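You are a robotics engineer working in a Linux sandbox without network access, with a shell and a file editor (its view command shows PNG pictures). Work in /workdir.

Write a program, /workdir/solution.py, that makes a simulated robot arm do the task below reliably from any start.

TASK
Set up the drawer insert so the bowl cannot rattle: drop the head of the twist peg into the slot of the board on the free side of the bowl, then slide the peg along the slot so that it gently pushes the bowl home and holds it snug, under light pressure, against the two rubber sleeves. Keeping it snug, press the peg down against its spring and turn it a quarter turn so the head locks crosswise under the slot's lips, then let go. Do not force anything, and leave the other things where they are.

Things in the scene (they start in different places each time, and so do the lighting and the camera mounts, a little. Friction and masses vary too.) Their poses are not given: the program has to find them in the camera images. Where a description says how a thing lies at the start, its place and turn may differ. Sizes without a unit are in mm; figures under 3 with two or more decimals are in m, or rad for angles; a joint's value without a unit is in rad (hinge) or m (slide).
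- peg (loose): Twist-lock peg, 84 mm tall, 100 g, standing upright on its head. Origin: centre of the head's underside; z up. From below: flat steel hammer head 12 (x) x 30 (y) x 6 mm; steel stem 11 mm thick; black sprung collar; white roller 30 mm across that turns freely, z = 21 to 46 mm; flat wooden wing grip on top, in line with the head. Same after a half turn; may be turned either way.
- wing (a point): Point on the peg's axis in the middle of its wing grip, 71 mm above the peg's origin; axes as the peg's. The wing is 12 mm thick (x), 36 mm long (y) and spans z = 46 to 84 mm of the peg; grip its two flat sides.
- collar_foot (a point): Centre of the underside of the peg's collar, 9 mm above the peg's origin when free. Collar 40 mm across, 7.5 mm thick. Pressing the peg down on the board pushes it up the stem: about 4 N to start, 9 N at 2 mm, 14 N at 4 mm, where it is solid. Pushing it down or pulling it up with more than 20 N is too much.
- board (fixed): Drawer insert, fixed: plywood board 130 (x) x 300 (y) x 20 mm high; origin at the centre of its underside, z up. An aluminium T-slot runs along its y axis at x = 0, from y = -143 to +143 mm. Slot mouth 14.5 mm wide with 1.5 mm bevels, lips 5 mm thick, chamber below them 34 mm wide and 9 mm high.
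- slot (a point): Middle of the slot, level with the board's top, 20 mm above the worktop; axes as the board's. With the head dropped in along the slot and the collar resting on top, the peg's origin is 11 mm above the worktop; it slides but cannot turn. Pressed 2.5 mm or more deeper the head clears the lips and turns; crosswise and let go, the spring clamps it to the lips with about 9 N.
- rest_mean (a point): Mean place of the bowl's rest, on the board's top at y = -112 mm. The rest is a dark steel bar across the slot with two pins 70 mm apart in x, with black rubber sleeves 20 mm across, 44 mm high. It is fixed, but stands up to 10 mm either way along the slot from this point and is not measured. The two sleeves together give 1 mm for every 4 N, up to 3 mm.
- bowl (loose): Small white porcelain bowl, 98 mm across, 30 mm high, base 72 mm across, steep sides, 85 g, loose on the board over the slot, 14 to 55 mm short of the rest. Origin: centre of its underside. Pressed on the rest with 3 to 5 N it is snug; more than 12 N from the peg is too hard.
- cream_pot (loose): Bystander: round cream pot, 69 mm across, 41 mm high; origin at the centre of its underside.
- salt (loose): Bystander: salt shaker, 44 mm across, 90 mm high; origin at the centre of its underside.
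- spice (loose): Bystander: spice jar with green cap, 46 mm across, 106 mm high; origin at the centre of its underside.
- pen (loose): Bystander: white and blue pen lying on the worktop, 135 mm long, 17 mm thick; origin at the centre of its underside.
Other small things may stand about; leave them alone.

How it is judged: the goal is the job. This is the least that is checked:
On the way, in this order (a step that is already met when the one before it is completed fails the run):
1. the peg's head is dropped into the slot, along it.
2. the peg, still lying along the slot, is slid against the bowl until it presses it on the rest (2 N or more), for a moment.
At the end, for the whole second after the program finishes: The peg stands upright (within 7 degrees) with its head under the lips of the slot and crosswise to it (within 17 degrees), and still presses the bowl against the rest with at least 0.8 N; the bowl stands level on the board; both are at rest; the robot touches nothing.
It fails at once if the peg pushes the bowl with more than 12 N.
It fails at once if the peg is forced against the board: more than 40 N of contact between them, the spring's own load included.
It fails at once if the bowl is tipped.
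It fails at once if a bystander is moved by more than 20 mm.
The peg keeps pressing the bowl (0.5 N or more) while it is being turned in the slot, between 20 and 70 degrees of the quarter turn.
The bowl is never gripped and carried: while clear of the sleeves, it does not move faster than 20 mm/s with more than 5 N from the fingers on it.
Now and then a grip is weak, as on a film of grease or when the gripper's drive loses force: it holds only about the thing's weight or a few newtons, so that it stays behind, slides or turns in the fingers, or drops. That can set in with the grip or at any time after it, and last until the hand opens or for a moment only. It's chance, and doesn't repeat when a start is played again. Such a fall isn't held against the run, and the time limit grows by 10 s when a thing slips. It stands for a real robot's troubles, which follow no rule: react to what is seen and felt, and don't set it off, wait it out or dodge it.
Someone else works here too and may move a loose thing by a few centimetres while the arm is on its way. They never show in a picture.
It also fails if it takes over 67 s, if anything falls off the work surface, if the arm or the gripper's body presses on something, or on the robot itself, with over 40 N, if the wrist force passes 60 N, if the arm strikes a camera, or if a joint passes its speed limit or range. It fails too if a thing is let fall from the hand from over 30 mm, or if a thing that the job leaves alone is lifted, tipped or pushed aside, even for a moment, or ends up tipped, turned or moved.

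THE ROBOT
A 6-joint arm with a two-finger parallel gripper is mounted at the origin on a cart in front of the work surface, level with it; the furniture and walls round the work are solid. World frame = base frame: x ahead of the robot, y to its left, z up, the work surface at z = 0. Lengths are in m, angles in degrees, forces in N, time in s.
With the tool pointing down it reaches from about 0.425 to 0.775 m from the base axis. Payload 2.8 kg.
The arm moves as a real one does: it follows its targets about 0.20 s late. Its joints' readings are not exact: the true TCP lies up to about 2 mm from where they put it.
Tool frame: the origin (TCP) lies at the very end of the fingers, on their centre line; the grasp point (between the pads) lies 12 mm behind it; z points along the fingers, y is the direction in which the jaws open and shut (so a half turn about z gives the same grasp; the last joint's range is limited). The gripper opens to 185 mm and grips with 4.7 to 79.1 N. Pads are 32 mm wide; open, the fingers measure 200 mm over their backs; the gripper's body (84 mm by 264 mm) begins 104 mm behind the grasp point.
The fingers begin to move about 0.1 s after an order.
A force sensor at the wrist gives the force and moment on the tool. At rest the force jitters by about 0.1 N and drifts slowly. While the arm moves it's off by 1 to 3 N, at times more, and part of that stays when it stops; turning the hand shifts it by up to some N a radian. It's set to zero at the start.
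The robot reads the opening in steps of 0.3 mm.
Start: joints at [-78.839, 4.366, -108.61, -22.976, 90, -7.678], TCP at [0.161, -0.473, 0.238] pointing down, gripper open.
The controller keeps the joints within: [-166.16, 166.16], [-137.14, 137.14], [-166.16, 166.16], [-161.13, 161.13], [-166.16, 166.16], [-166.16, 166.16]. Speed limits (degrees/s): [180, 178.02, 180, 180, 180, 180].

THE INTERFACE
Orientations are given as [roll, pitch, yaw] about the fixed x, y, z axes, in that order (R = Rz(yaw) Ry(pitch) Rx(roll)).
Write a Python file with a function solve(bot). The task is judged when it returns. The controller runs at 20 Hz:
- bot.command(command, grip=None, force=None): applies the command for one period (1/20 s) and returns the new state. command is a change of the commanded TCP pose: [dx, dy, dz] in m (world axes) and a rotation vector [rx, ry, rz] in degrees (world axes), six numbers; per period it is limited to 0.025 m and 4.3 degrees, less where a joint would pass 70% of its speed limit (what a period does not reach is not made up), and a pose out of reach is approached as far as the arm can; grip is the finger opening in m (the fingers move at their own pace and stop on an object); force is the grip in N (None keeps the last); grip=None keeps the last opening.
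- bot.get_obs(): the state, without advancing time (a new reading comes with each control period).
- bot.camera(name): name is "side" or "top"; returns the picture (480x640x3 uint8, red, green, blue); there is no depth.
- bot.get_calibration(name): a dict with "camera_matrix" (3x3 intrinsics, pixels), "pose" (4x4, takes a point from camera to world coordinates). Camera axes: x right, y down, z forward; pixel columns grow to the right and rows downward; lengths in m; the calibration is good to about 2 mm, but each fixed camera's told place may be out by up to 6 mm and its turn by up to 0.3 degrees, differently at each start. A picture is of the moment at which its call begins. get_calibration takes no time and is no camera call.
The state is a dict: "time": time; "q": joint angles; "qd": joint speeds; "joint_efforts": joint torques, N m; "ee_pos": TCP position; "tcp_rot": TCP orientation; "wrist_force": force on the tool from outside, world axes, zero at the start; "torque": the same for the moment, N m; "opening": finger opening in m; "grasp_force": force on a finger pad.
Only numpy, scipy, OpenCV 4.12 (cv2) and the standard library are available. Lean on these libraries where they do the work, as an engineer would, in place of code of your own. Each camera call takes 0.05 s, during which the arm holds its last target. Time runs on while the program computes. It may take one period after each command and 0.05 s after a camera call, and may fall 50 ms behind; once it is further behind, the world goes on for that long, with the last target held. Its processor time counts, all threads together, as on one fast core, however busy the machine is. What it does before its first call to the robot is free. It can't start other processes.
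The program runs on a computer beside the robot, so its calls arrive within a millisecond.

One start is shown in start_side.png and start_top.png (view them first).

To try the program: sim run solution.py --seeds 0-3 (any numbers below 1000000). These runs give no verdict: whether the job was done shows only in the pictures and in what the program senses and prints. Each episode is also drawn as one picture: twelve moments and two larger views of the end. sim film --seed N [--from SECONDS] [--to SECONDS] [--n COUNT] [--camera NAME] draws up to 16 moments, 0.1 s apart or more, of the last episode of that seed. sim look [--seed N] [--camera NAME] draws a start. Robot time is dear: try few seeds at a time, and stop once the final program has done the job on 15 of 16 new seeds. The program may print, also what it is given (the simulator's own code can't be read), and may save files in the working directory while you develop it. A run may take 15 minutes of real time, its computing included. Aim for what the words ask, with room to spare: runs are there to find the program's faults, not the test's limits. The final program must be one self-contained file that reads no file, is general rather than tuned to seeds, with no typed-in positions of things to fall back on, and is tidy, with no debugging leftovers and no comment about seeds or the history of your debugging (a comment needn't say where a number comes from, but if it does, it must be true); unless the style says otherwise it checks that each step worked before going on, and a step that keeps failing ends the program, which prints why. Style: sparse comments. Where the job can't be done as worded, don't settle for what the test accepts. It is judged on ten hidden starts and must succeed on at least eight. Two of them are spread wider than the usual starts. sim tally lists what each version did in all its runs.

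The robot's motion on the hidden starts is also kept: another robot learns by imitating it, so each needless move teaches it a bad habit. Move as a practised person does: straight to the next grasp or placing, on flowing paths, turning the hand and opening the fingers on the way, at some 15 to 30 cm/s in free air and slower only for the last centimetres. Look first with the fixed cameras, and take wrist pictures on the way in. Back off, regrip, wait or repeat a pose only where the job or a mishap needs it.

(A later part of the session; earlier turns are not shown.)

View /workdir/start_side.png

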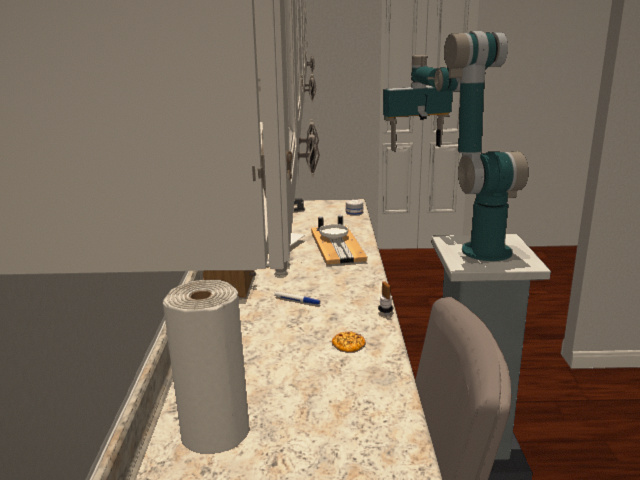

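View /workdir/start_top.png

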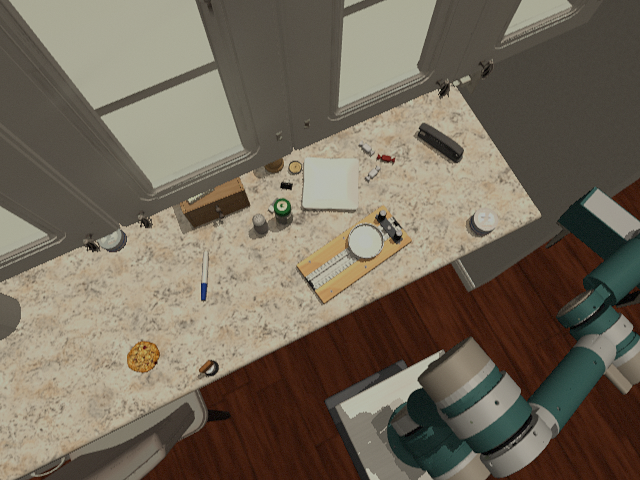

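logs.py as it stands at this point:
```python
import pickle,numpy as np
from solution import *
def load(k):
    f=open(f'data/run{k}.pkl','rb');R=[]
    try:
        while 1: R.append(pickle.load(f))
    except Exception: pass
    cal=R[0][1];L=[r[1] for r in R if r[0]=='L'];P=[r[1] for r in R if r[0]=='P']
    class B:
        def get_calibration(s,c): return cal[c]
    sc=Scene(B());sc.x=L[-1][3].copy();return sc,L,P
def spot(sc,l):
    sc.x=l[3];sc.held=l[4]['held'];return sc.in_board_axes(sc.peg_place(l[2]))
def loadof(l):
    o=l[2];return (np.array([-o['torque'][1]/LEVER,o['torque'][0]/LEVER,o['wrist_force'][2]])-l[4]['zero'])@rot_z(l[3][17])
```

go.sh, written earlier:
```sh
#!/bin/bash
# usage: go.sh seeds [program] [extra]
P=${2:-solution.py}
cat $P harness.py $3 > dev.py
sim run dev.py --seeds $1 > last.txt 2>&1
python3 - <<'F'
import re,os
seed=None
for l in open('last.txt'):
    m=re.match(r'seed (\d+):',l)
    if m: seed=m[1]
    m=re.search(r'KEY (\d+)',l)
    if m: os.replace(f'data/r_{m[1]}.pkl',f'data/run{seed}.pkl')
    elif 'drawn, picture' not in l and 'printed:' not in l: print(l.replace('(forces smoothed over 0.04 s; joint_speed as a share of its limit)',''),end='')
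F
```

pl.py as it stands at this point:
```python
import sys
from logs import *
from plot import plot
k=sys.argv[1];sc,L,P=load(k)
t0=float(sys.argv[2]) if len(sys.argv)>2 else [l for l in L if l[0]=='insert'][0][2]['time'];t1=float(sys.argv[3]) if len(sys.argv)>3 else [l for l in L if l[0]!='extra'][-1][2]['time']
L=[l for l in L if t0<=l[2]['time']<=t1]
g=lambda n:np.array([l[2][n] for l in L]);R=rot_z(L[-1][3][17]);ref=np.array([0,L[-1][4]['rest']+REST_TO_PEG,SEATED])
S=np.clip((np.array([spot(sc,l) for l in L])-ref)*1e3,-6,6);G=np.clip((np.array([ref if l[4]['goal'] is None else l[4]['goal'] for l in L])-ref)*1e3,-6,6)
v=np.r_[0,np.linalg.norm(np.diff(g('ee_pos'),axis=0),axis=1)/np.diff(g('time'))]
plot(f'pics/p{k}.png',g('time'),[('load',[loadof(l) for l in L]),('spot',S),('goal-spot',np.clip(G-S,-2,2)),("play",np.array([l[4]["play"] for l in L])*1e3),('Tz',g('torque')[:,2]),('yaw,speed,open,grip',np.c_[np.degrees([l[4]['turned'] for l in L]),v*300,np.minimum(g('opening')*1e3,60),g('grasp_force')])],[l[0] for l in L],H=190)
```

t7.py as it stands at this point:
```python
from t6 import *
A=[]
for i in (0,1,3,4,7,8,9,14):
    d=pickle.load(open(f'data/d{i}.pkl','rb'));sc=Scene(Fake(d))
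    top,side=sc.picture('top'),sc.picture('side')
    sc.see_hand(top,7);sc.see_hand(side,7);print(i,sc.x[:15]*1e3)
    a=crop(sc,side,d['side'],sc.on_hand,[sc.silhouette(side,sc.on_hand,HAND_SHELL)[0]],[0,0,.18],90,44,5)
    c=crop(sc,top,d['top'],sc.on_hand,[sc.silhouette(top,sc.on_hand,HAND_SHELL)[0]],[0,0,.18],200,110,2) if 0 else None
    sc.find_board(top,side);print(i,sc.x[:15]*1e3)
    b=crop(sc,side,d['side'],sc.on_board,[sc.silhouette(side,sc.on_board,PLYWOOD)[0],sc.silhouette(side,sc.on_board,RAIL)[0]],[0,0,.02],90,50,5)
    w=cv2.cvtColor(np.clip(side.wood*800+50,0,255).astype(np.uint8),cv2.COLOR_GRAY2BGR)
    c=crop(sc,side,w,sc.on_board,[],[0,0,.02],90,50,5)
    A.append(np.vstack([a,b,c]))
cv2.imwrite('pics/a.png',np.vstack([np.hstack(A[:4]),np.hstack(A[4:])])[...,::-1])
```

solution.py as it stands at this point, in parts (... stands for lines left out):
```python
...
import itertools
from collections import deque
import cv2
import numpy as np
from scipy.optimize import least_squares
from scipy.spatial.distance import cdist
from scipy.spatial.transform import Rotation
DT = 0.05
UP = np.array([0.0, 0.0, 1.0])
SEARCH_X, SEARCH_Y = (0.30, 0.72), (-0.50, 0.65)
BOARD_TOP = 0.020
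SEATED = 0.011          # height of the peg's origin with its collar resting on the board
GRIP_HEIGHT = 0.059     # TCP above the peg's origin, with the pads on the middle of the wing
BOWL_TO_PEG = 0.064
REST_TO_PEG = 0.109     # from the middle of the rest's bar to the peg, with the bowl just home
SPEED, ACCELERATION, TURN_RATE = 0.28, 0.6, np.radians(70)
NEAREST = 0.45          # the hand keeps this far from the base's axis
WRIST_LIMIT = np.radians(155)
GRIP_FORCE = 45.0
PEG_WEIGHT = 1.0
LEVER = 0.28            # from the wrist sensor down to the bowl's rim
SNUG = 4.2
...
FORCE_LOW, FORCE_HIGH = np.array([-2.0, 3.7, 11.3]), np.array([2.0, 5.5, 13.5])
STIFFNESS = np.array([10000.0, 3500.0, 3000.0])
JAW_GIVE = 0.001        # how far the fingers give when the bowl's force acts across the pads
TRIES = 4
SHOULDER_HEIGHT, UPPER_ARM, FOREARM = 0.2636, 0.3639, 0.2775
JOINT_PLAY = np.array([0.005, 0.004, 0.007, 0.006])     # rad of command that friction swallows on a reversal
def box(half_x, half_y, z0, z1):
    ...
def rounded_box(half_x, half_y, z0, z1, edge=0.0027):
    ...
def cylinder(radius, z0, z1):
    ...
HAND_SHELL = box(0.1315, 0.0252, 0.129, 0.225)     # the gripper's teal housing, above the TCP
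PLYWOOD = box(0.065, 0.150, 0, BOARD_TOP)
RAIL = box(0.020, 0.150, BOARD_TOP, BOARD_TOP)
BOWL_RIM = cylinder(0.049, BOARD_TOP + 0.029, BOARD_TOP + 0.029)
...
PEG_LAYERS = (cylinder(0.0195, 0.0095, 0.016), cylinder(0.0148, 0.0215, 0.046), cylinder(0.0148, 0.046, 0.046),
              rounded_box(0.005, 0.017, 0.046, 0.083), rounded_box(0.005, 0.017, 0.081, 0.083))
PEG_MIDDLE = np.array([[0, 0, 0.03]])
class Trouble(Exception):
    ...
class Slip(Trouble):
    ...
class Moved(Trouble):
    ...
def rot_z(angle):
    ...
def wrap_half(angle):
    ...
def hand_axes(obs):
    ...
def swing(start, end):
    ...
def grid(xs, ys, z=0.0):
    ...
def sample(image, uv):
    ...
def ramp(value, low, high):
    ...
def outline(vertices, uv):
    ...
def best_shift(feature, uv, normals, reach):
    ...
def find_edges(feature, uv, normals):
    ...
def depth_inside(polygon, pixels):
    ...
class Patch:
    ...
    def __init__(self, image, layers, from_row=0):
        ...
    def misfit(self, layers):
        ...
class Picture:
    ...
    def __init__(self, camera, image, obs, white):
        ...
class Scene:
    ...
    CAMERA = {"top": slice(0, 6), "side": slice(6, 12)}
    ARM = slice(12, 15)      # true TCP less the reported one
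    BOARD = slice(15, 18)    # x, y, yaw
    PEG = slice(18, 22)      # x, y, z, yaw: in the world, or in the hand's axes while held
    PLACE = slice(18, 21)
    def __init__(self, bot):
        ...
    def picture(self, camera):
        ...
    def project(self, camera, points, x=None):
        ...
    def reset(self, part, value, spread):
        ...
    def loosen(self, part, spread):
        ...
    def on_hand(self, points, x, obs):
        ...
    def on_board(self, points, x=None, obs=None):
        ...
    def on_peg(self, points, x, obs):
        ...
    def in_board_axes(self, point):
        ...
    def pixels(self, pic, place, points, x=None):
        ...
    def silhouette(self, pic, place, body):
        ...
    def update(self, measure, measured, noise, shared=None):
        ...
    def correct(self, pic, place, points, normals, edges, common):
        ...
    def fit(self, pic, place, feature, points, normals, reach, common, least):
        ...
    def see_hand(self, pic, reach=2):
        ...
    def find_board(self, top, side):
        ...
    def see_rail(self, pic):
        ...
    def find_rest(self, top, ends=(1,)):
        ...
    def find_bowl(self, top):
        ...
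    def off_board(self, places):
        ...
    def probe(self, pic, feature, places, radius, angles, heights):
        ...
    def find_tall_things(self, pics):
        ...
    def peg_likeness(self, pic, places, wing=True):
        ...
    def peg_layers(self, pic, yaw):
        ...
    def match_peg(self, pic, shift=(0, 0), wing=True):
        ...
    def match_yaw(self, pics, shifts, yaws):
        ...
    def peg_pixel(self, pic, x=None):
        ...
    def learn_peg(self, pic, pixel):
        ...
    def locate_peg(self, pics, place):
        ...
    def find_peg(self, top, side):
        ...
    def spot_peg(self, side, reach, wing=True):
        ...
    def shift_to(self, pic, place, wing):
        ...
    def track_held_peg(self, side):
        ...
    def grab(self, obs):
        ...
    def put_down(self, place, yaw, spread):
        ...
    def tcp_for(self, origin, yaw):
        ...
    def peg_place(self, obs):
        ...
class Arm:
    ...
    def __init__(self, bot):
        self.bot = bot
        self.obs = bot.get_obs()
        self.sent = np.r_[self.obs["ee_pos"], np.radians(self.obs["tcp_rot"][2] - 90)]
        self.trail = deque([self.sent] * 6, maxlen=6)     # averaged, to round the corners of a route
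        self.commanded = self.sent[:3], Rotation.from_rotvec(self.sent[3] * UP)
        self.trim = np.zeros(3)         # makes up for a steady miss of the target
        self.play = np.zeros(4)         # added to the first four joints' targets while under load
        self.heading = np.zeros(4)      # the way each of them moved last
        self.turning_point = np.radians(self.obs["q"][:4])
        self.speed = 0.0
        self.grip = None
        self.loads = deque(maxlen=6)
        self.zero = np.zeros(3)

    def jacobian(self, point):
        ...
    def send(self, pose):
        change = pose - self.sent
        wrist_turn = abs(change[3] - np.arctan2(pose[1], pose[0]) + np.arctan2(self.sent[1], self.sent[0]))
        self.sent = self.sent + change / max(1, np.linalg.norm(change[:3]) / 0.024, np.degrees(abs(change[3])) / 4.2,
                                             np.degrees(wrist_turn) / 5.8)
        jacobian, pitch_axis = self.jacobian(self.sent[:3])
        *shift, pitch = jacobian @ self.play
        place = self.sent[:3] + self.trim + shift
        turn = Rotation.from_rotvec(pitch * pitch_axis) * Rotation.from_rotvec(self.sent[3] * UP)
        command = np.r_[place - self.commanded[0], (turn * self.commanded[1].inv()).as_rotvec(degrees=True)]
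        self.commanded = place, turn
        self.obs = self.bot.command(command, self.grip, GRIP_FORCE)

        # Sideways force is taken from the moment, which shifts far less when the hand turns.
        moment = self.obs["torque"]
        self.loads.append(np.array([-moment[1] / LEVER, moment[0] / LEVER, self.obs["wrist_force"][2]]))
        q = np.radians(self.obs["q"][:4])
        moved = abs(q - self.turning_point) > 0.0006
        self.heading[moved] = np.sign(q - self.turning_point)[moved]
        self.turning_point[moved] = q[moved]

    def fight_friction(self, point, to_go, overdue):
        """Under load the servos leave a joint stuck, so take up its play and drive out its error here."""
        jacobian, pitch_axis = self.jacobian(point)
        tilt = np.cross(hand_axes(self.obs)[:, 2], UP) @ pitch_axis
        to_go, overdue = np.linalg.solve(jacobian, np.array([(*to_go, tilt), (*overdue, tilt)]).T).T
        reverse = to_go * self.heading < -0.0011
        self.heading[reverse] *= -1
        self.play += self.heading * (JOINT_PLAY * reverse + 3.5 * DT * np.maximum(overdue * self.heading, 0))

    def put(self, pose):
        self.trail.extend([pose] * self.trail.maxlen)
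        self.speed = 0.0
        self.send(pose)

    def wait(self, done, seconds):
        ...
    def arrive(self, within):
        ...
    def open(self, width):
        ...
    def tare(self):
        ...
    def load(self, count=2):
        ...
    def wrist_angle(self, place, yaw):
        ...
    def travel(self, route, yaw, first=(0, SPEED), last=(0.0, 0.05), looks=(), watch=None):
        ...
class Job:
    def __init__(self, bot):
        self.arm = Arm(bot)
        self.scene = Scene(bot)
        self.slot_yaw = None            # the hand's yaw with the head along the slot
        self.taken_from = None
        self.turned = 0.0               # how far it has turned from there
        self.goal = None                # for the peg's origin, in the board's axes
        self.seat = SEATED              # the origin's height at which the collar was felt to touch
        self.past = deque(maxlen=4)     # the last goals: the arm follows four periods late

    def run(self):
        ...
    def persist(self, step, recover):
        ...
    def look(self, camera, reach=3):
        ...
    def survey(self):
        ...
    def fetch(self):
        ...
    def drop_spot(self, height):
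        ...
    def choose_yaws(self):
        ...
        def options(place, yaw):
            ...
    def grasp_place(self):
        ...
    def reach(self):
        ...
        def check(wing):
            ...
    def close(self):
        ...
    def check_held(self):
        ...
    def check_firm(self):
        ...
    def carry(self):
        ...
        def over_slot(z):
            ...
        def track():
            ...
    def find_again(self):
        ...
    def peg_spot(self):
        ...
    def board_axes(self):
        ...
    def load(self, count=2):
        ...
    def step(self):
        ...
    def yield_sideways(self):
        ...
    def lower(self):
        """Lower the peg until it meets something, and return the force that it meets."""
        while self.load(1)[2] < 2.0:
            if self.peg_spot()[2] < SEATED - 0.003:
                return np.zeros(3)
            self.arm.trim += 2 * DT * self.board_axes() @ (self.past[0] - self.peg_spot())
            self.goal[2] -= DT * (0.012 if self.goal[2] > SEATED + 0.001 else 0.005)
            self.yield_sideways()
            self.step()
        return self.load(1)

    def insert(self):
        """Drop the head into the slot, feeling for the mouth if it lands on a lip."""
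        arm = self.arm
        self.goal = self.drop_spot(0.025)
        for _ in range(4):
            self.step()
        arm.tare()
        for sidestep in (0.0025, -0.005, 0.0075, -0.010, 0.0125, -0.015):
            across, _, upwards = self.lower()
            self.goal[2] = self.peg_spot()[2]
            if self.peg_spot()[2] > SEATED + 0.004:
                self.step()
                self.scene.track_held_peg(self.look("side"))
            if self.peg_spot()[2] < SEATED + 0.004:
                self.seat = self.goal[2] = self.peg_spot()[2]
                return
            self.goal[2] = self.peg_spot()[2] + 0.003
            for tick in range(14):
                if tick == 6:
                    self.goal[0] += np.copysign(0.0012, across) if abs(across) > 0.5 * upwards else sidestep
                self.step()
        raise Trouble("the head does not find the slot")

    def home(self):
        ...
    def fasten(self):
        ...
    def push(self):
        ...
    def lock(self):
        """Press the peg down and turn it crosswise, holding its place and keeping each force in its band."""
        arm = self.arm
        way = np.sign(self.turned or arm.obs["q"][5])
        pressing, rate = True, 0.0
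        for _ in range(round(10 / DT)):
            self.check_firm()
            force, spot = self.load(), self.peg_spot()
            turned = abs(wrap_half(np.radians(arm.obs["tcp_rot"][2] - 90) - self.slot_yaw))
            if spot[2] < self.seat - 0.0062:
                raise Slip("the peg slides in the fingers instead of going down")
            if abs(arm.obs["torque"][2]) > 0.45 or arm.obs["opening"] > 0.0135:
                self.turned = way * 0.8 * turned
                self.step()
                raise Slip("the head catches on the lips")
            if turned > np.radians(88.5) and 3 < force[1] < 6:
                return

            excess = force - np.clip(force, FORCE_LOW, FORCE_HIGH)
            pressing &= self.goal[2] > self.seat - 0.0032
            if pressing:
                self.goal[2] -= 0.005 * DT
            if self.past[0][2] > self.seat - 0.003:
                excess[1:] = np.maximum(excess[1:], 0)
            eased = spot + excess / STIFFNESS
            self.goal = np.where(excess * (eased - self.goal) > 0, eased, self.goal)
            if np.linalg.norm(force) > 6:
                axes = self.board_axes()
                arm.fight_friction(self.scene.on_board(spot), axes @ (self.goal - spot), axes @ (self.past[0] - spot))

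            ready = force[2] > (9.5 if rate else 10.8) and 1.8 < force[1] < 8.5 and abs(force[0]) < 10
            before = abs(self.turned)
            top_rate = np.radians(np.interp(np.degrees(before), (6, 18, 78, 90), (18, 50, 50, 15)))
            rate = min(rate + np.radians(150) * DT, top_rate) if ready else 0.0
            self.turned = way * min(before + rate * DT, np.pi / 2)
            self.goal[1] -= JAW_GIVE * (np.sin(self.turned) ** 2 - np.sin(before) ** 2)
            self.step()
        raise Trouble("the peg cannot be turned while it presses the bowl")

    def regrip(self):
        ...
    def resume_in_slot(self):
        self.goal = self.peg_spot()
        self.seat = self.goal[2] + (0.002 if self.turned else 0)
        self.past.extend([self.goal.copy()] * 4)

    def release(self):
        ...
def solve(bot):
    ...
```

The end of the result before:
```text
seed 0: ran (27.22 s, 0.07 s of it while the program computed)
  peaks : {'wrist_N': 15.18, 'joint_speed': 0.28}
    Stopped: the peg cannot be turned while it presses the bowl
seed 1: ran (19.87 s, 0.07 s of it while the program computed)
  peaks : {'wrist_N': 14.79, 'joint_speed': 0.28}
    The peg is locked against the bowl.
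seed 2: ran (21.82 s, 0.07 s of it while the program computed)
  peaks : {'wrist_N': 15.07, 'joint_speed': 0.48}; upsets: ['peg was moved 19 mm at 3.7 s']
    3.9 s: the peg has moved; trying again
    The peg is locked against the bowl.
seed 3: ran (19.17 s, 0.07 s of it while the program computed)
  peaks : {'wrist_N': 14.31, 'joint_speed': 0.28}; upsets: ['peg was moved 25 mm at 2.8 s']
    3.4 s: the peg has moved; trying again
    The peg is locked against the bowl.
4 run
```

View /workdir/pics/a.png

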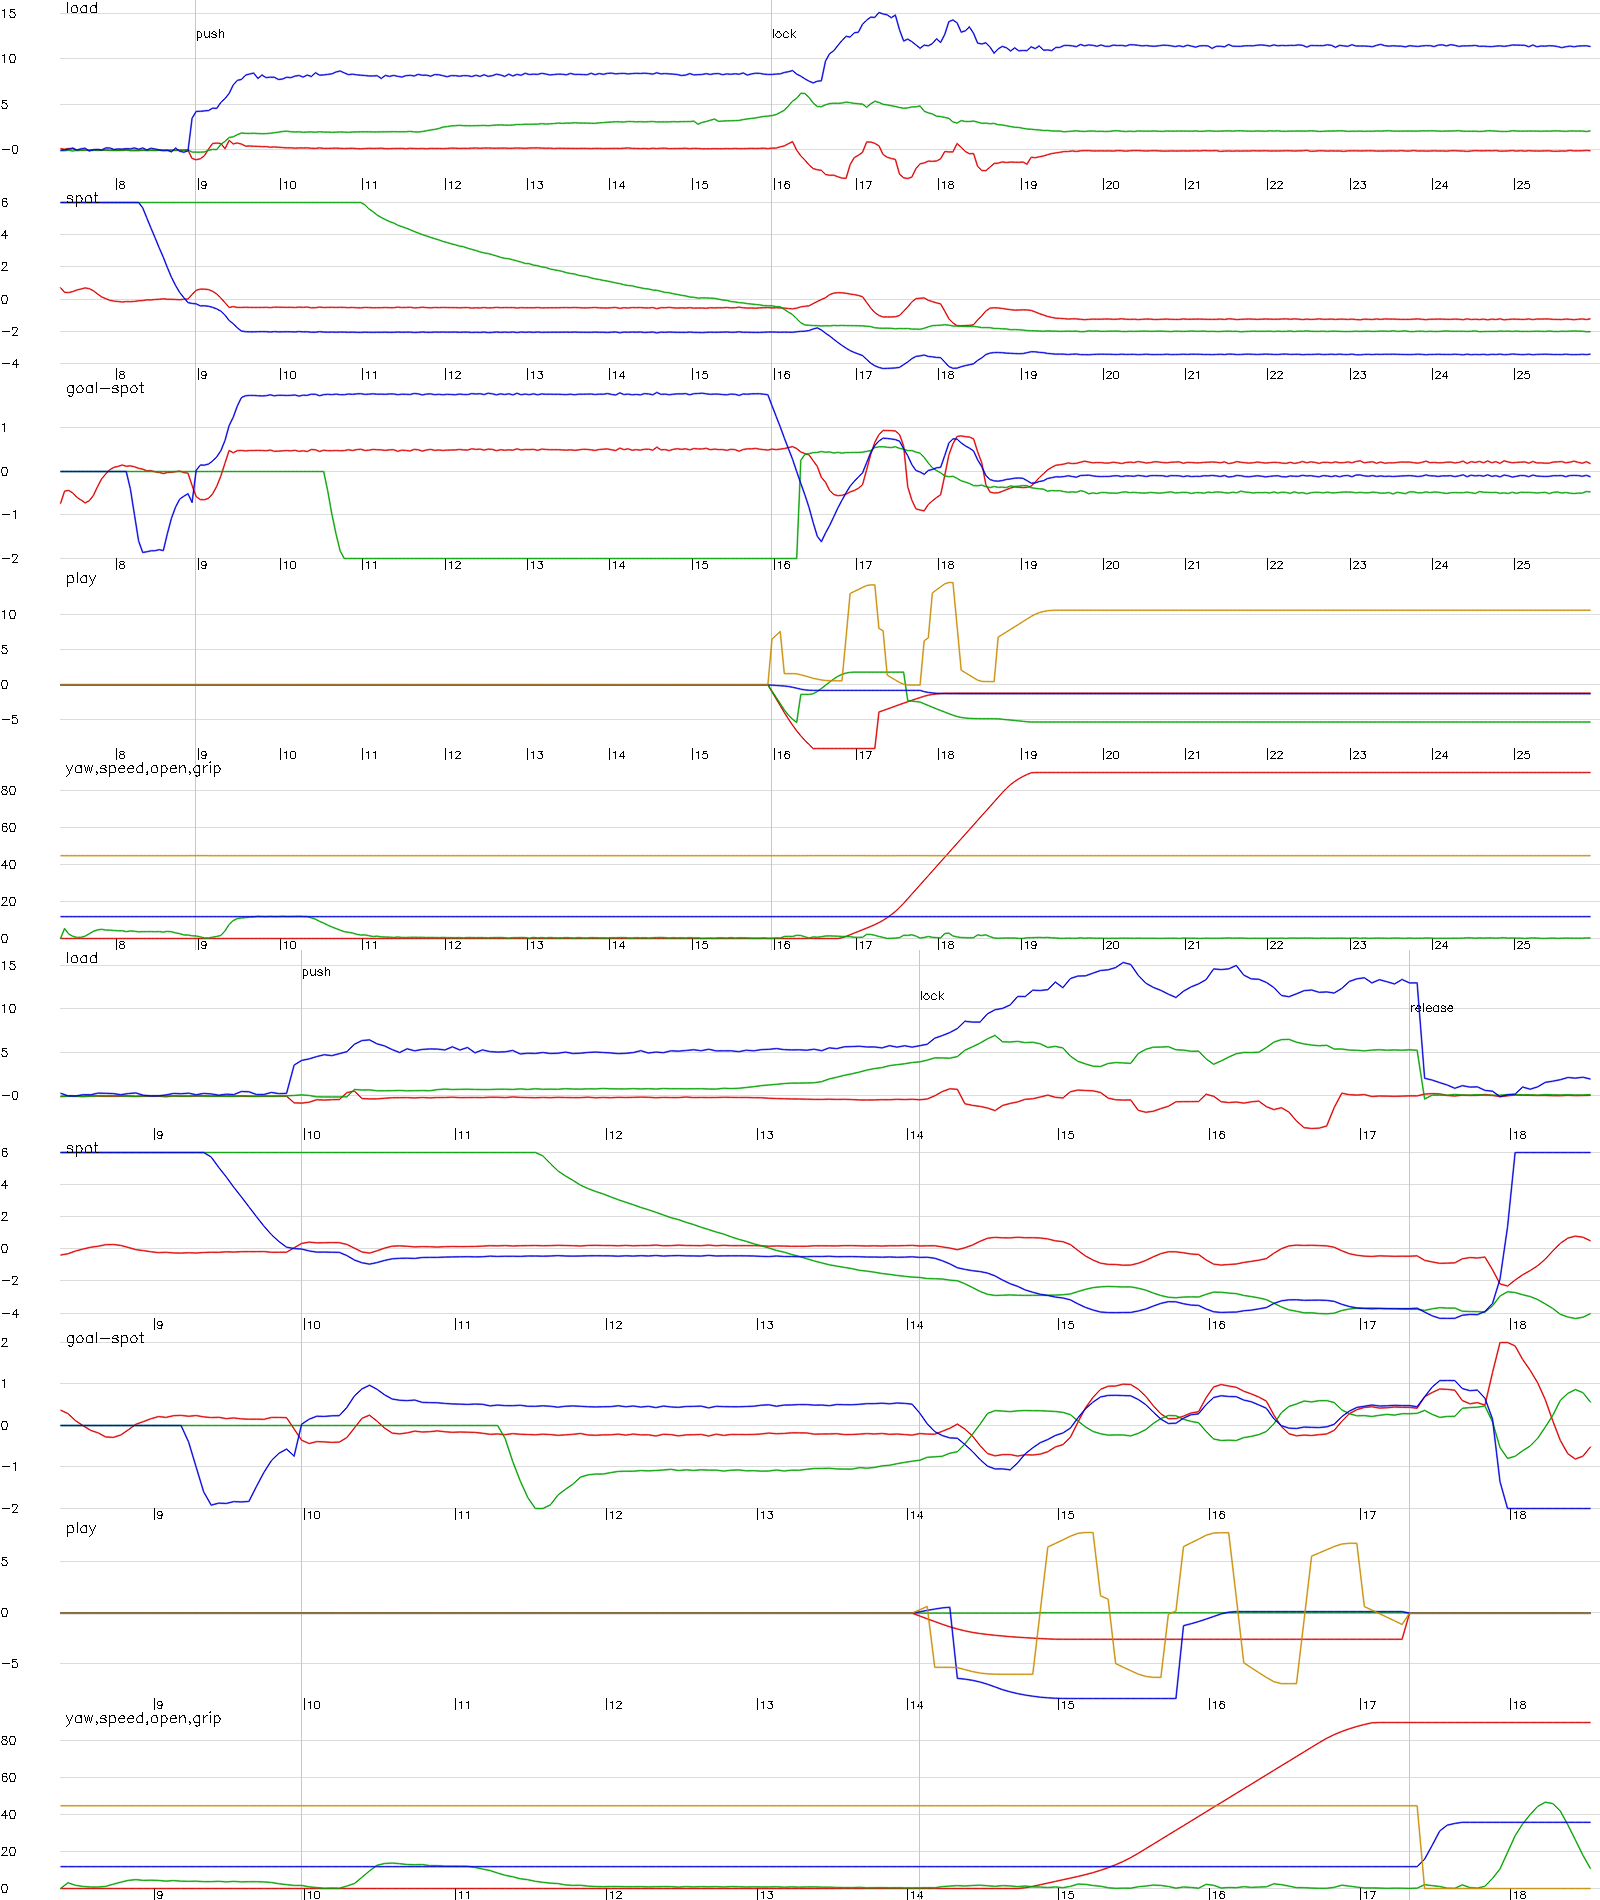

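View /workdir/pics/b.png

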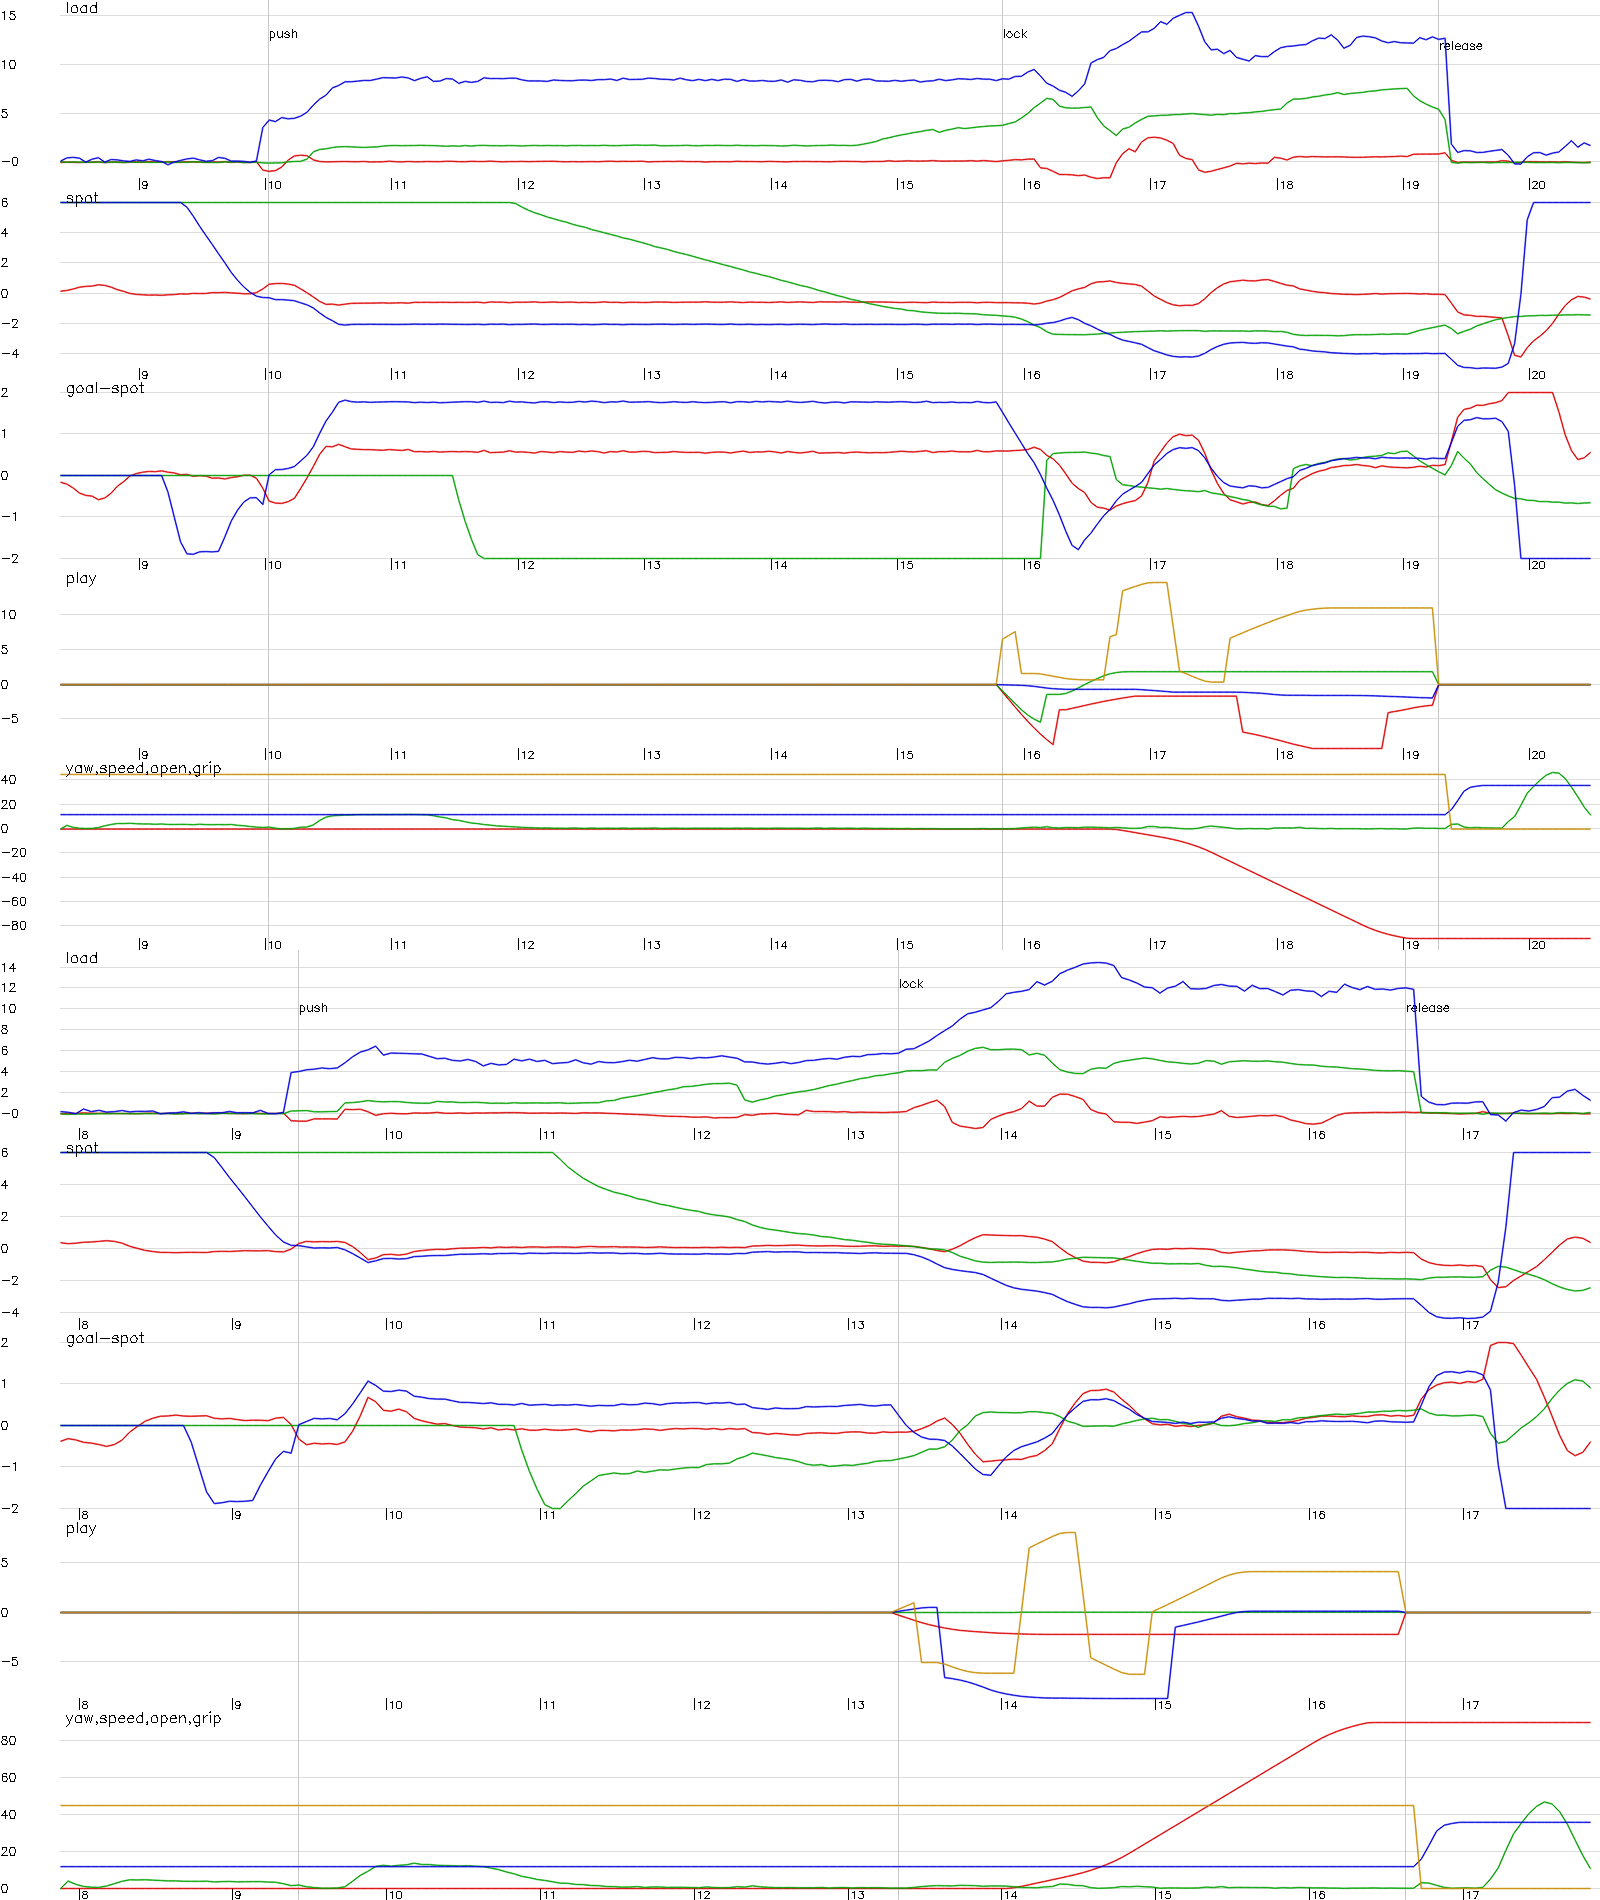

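```bash
cd /workdir; cat > ed.py <<'E'
s=open('/workdir/solution.py').read()
def rep(a,b):
    global s
    assert s.count(a)>=1,a
    s=s.replace(a,b)
def between(a,b,new):
    global s
    i=s.index(a);j=s.index(b,i);s=s[:i]+new+s[j:]
def save(): open('/workdir/solution.py','w').write(s)
E
cat > two.sh <<'E'
for k in $@; do python3 pl.py $k; done; python3 -c "
import cv2,numpy as np,sys
I=[cv2.imread(f'pics/p{k}.png') for k in sys.argv[1:]];I=[cv2.resize(np.vstack([i[:190],i[190:760:1],i[950:]]),None,fx=.62,fy=1,interpolation=cv2.INTER_AREA) for i in I]
I+=[I[0]*0]*(len(I)%2)
cv2.imwrite('pics/a.png',np.vstack([np.hstack(I[i:i+2]) for i in range(0,len(I),2)]))" $@
E
python3 - <<'E'
from ed import *
rep("        self.heading = np.zeros(4)      # the way each of them moved last\n","        self.slack = np.zeros(4)        # where each of them stands within its play\n")
rep("""        moved = abs(q - self.turning_point) > 0.0006
        self.heading[moved] = np.sign(q - self.turning_point)[moved]
        self.turning_point[moved] = q[moved]
""","""        moved = abs(q - self.last_q) > 0.0006
        if not self.play.any():
            self.slack[moved] = np.copysign(JOINT_PLAY / 2, q - self.last_q)[moved]
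        self.last_q[moved] = q[moved]
""")
rep("self.turning_point","self.last_q")
between("        reverse = to_go","\n    def put(","""        change = np.where(abs(to_go) > 0.0008, np.copysign(JOINT_PLAY / 2, to_go) - self.slack, 0)
        change += 3 * DT * (overdue - np.clip(overdue, -0.0002, 0.0002))
        self.slack = np.clip(self.slack + change, -JOINT_PLAY / 2, JOINT_PLAY / 2)
        self.play += change
""")
rep("""                self.seat = self.goal[2] = self.peg_spot()[2]
""","""                self.seat = self.peg_spot()[2]
""")
rep("""        speed = 0.0
        for _ in range(round(12""","""        speed = 0.0
        self.goal[2] = self.seat + 0.0012     # clear of the board, so that only the bowl is felt
        for _ in range(round(12""")
rep("self.load(1)[2] < 2.0","self.load(1)[2] < 1.5")
save()
E
./go.sh 0-3; bash two.sh 0 1 2 3
```

View /workdir/pics/a.png

```text
seed 0: ran (19.27 s, 0.07 s of it while the program computed)
  peaks : {'wrist_N': 13.46, 'joint_speed': 0.28}
    The peg is locked against the bowl.
seed 1: ran (19.89 s, 0.09 s of it while the program computed)
  peaks : {'wrist_N': 13.25, 'joint_speed': 0.28}
    The peg is locked against the bowl.
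seed 2: ran (20.28 s, 0.08 s of it while the program computed)
  peaks : {'wrist_N': 15.28, 'joint_speed': 0.48}; upsets: ['peg was moved 19 mm at 3.7 s']
    3.9 s: the peg has moved; trying again
    The peg is locked against the bowl.
seed 3: ran (18.93 s, 0.08 s of it while the program computed)
  peaks : {'wrist_N': 14.48, 'joint_speed': 0.28}; upsets: ['peg was moved 25 mm at 2.8 s']
    3.4 s: the peg has moved; trying again
    The peg is locked against the bowl.
4 run
```

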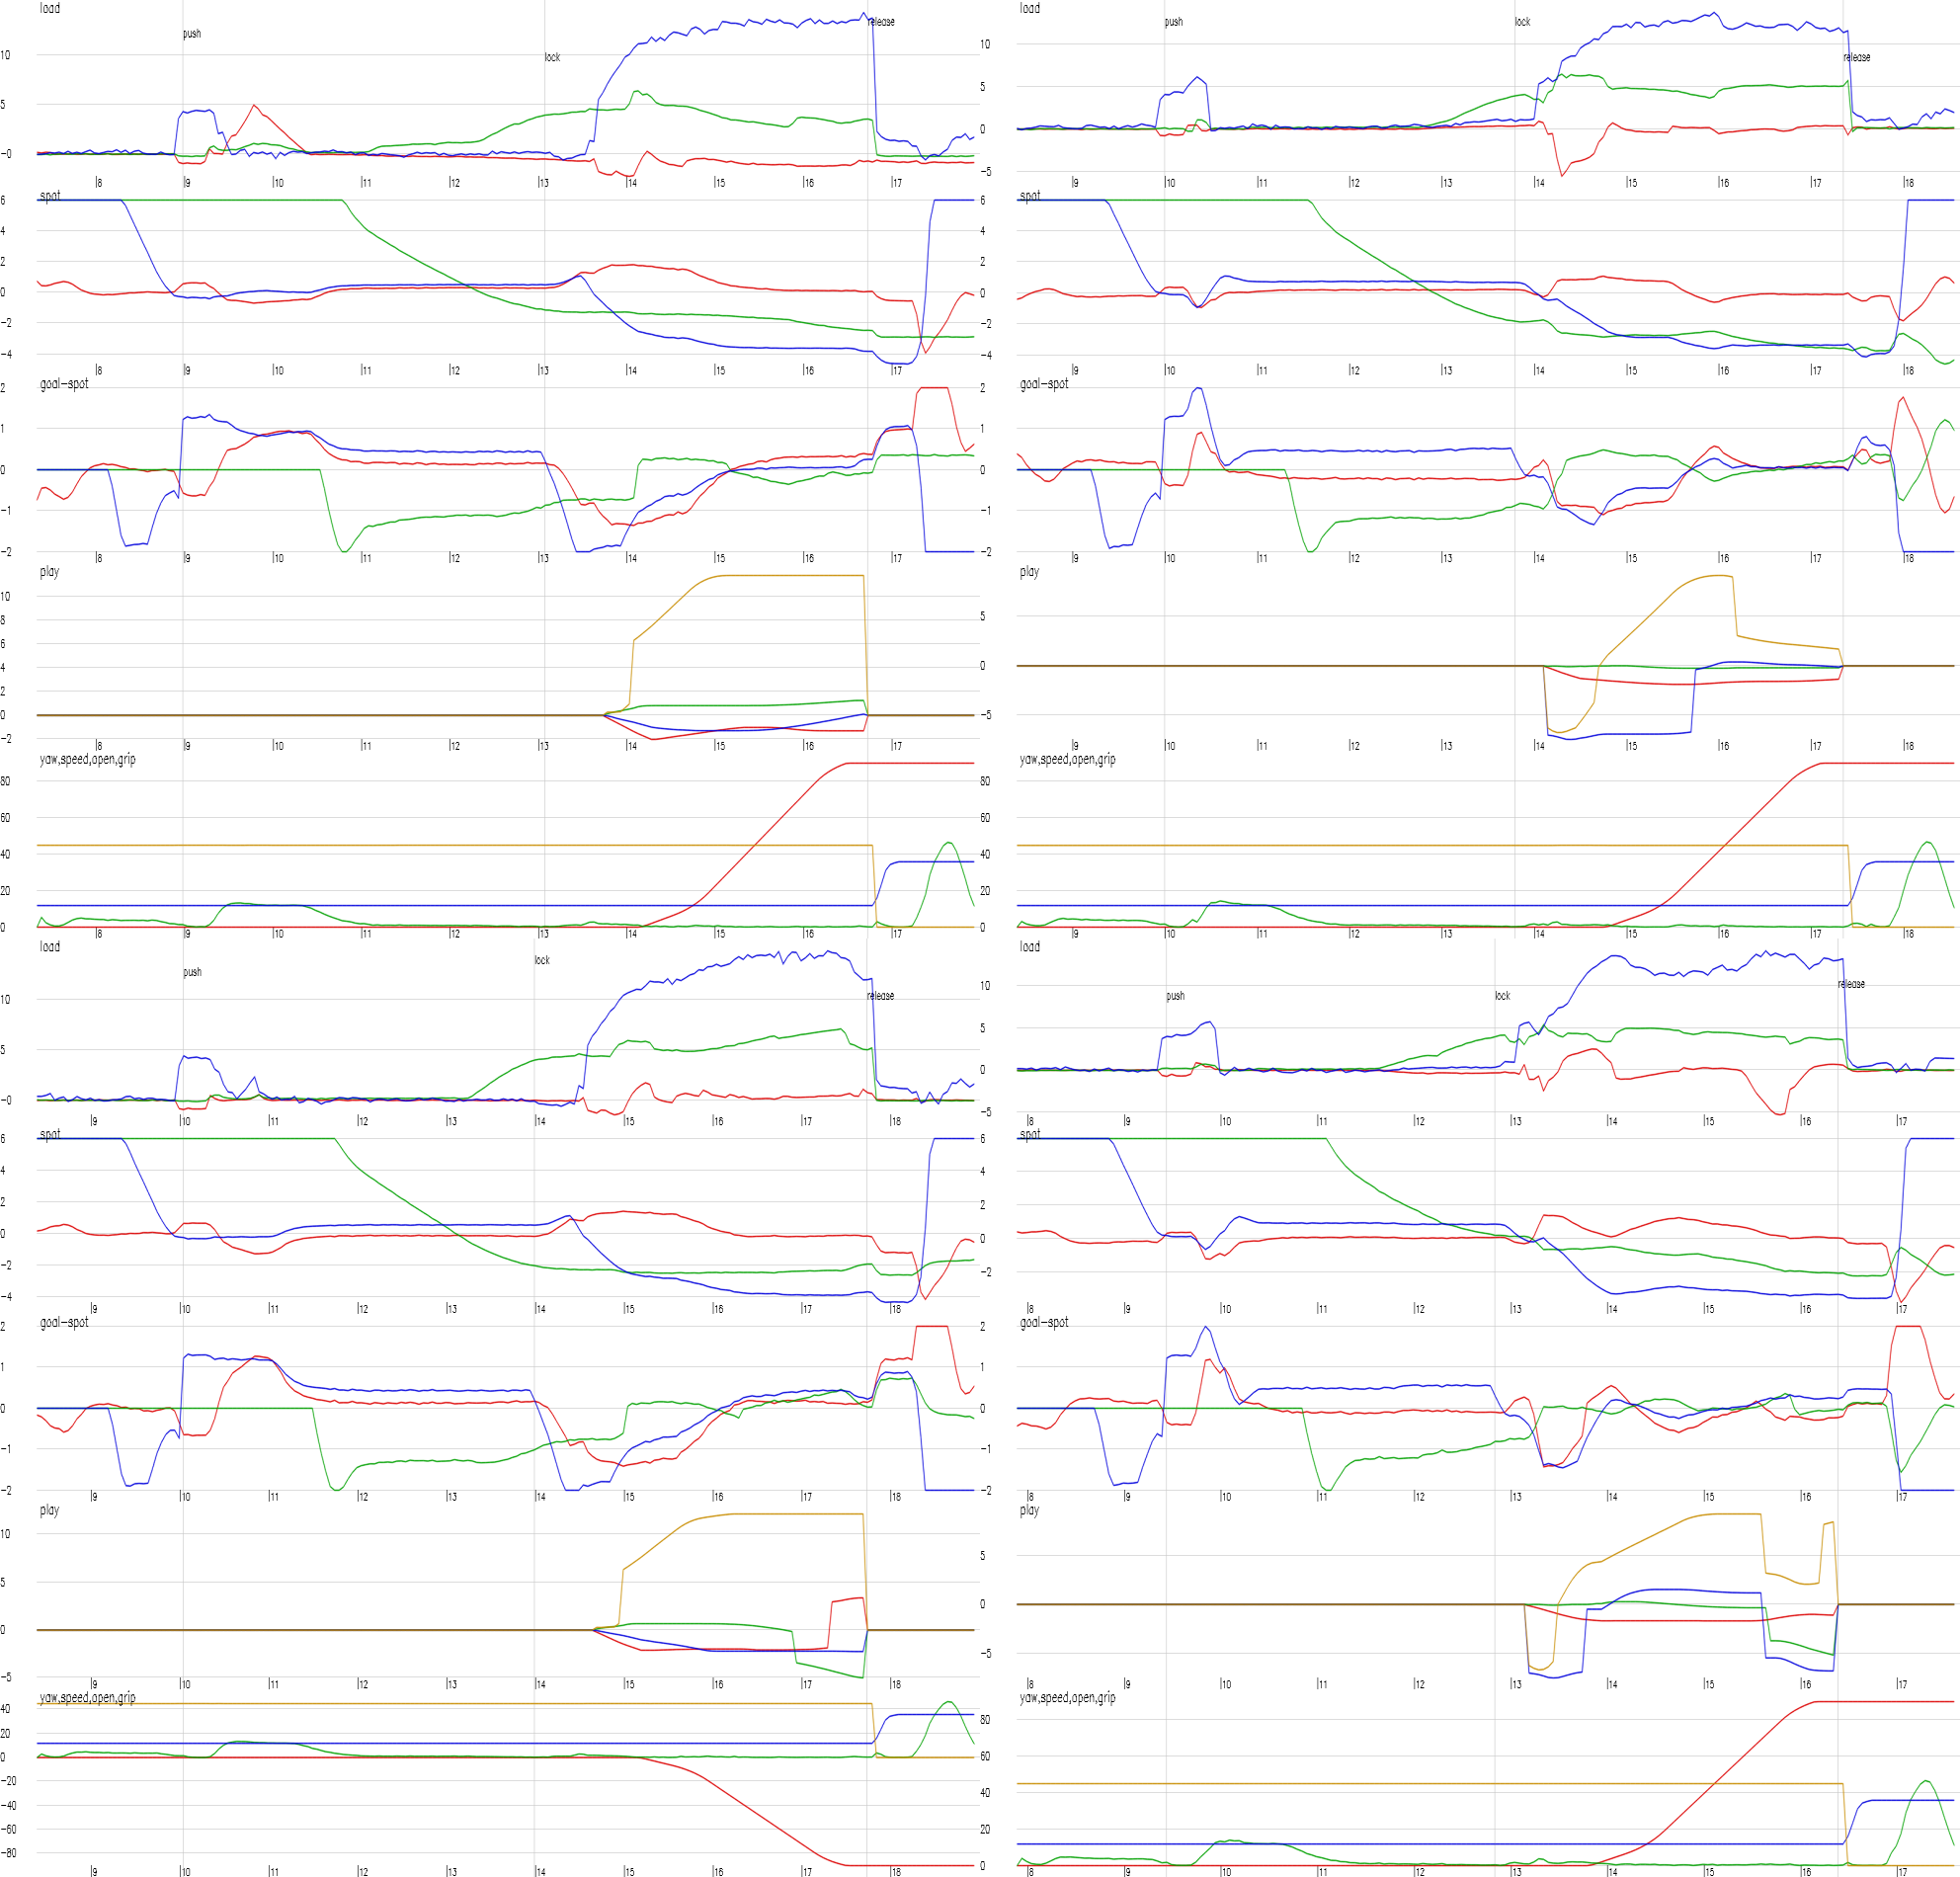

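```bash
cd /workdir; python3 - <<'E'
from ed import *
rep("deque(maxlen=4)     # the last goals","deque(maxlen=5)     # the last goals")
rep("        self.past.extend([self.goal.copy()] * 4)\n","        self.past.extend([self.goal.copy()] * self.past.maxlen)\n")
rep("""        pressing, rate = True, 0.0
""","""        standing_error = (self.goal - self.peg_spot()) * (0, 1, 0)
        arm.trim += self.board_axes() @ standing_error
        self.goal -= standing_error
        pressing, rate = True, 0.0
""")
rep("ready = force[2] > (9.5 if rate else 10.8) and 1.8 < force[1] < 8.5 and abs(force[0]) < 10",
"down = force[2] > (9.5 if rate else 10.8) and spot[2] < self.seat - 0.0023\n            ready = down and 1.8 < force[1] < 8.5 and abs(force[0]) < 10")
save()
E
cat > st.py <<'E'
import sys
from logs import *
np.set_printoptions(precision=1,suppress=True,linewidth=220)
for k in sys.argv[1:]:
    sc,L,P=load(k);L=[l for l in L if l[0]!='extra'];K=[l for l in L if l[0]=='lock'];U=[l for l in L if l[0]=='push'];I=[l for l in L if l[0]=='insert']
    if not K: print(k,'no lock');continue
    F=np.array([loadof(l) for l in K]);t=np.array([abs(np.degrees(wrap_half(np.radians(l[2]['tcp_rot'][2]-90)-l[3][17]))) for l in K]);m=(t>15)&(t<75)
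    FU=np.array([loadof(l) for l in U]);FI=np.array([loadof(l) for l in I[5:]] or [np.zeros(3)])
    gf=np.array([l[2]['grasp_force'] for l in L if l[0] in('carry','insert','push','lock')])
    print(k,'T %.1f'%L[-1][2]['time'],'ins|Fx| %.1f Fz %.1f'%(abs(FI[:,0]).max(),FI[:,2].max()),'seat %.1f'%(K[-1][4]['seat']*1e3),'snug@ %.1f'%((spot(sc,U[-1])[1]-K[0][4]['rest']-REST_TO_PEG)*1e3),
      'Fy max %.1f turn'%max(F[:,1].max(),FU[:,1].max()),np.array([F[m,1].min(),F[m,1].max()]) if m.any() else None,'end',F[-1],'Fz max %.1f Fx %.1f Tz %.2f'%(F[:,2].max(),abs(F[:,0]).max(),max(abs(l[2]['torque'][2]) for l in K)),'yaw %.0f'%t[-1],'arm',K[0][3][12:15]*1e3,'e %.1f'%(K[0][3][19]*1e3),'gf %.0f'%gf.min(),'zmax %.0f'%(max([l[1][2] for l in L if l[0]=='carry'])*1e3))
E
./go.sh 4-15; python3 st.py $(seq 4 15)
```

```text
seed 4: ran (20.89 s, 0.09 s of it while the program computed)
  peaks : {'wrist_N': 14.45, 'joint_speed': 0.28}
    The peg is locked against the bowl.
seed 5: ran (19.9 s, 0.1 s of it while the program computed)
  peaks : {'wrist_N': 13.2, 'joint_speed': 0.28}
    The peg is locked against the bowl.
seed 6: ran (19.5 s, 0.1 s of it while the program computed)
  peaks : {'wrist_N': 13.02, 'joint_speed': 0.28}
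    The peg is locked against the bowl.
seed 7: ran (19.84 s, 0.09 s of it while the program computed)
  peaks : {'wrist_N': 12.78, 'joint_speed': 0.28}
    The peg is locked against the bowl.
seed 8: ran (20.97 s, 0.07 s of it while the program computed)
  peaks : {'wrist_N': 12.91, 'joint_speed': 0.28}; upsets: ['peg was moved 16 mm at 3.6 s']
    3.7 s: the peg has moved; trying again
    The peg is locked against the bowl.
seed 9: ran (19.89 s, 0.09 s of it while the program computed)
  peaks : {'wrist_N': 14.34, 'joint_speed': 0.28}; upsets: ['peg was moved 22 mm at 3.6 s']
    3.8 s: the peg has moved; trying again
    The peg is locked against the bowl.
seed 10: ran (25.29 s, 0.09 s of it while the program computed)
  peaks : {'wrist_N': 13.95, 'joint_speed': 0.47}
    6.2 s: the peg slipped out of the fingers; trying again
    The peg is locked against the bowl.
seed 11: ran (19.4 s, 0.1 s of it while the program computed)
  peaks : {'wrist_N': 14.11, 'joint_speed': 0.29}
    The peg is locked against the bowl.
seed 12: ran (19.87 s, 0.07 s of it while the program computed)
  peaks : {'wrist_N': 13.86, 'joint_speed': 0.28}
    The peg is locked against the bowl.
seed 13: ran (19.54 s, 0.09 s of it while the program computed)
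  peaks : {'wrist_N': 12.98, 'joint_speed': 0.28}; upsets: ['peg was moved 32 mm at 2.8 s']
    3.3 s: the peg has moved; trying again
    The peg is locked against the bowl.
seed 14: ran (20.79 s, 0.09 s of it while the program computed)
  peaks : {'wrist_N': 13.55, 'joint_speed': 0.28}
    The peg is locked against the bowl.
seed 15: ran (22.12 s, 0.07 s of it while the program computed)
  peaks : {'wrist_N': 16.11, 'joint_speed': 0.3}
    The peg is locked against the bowl.
12 run
4 T 19.5 ins|Fx| 0.5 Fz 3.6 seat 10.7 snug@ -1.6 Fy max 6.6 turn [3.9 6.6] end [ 0.8  4.9 11.4] Fz max 14.5 Fx 3.2 Tz 0.05 yaw 90 arm [-0.2  0.4  2.9] e -0.4 gf 45 zmax 106
5 T 18.6 ins|Fx| 0.8 Fz 3.8 seat 10.8 snug@ -1.6 Fy max 5.3 turn [2.3 4. ] end [ 0.   3.5 13.6] Fz max 13.7 Fx 3.1 Tz 0.07 yaw 89 arm [-0.3  0.4  2.3] e -0.5 gf 45 zmax 106
6 T 18.1 ins|Fx| 0.6 Fz 3.3 seat 11.1 snug@ -1.4 Fy max 5.0 turn [3.4 5. ] end [-1.2  3.8 12.7] Fz max 13.6 Fx 2.1 Tz 0.11 yaw 89 arm [-0.4  0.3  3.3] e -0.5 gf 45 zmax 106
7 T 18.5 ins|Fx| 0.7 Fz 3.5 seat 11.1 snug@ -1.5 Fy max 4.6 turn [2.5 3.7] end [ 0.2  3.1 12.7] Fz max 13.9 Fx 3.4 Tz 0.05 yaw 89 arm [-0.1  0.   3.1] e -1.0 gf 45 zmax 178
8 T 19.6 ins|Fx| 0.9 Fz 3.9 seat 10.8 snug@ -1.1 Fy max 5.4 turn [4.3 5.3] end [-0.   5.4 12.6] Fz max 13.8 Fx 1.1 Tz 0.09 yaw 89 arm [-0.  -0.   3.1] e -0.9 gf 45 zmax 105
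9 T 18.5 ins|Fx| 0.3 Fz 3.4 seat 10.5 snug@ 0.8 Fy max 6.0 turn [1.8 3.2] end [ 0.5  3.6 11. ] Fz max 14.7 Fx 6.1 Tz 0.08 yaw 89 arm [0.3 0.8 3.4] e -1.1 gf 7 zmax 105
10 T 23.9 ins|Fx| 0.6 Fz 2.2 seat 9.6 snug@ -3.8 Fy max 5.9 turn [4.  5.9] end [ 0.9  5.7 11.5] Fz max 13.5 Fx 1.6 Tz 0.10 yaw 89 arm [0.  0.4 2.8] e -0.9 gf 0 zmax 105
11 T 18.1 ins|Fx| 0.4 Fz 3.1 seat 11.0 snug@ -0.9 Fy max 4.3 turn [3.3 4.3] end [ 0.2  3.8 12.4] Fz max 14.7 Fx 2.1 Tz 0.05 yaw 89 arm [-0.   0.5  2.9] e 0.4 gf 45 zmax 106
12 T 18.5 ins|Fx| 0.8 Fz 3.6 seat 11.0 snug@ -0.1 Fy max 5.2 turn [4.5 5.2] end [ 0.2  5.1 11.9] Fz max 14.4 Fx 2.2 Tz 0.07 yaw 89 arm [-0.3  0.7  3.5] e -1.0 gf 45 zmax 106
13 T 18.2 ins|Fx| 0.5 Fz 3.4 seat 11.0 snug@ -0.7 Fy max 4.8 turn [2.5 3.7] end [ 0.   3.2 12.6] Fz max 13.9 Fx 2.7 Tz 0.05 yaw 89 arm [-0.2  0.4  3.1] e -0.2 gf 45 zmax 106
14 T 19.4 ins|Fx| 0.3 Fz 3.0 seat 10.8 snug@ -1.3 Fy max 6.4 turn [4.  6.2] end [-0.3  4.6 11.9] Fz max 14.2 Fx 3.1 Tz 0.05 yaw 89 arm [-0.   0.7  2.7] e -1.2 gf 45 zmax 106
15 T 20.8 ins|Fx| 0.4 Fz 3.0 seat 10.1 snug@ -2.0 Fy max 4.6 turn [2.2 4.4] end [ 2.5  3.1 11. ] Fz max 17.6 Fx 4.7 Tz 0.04 yaw 90 arm [-0.4  0.8  2.1] e 2.3 gf 45 zmax 107
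```

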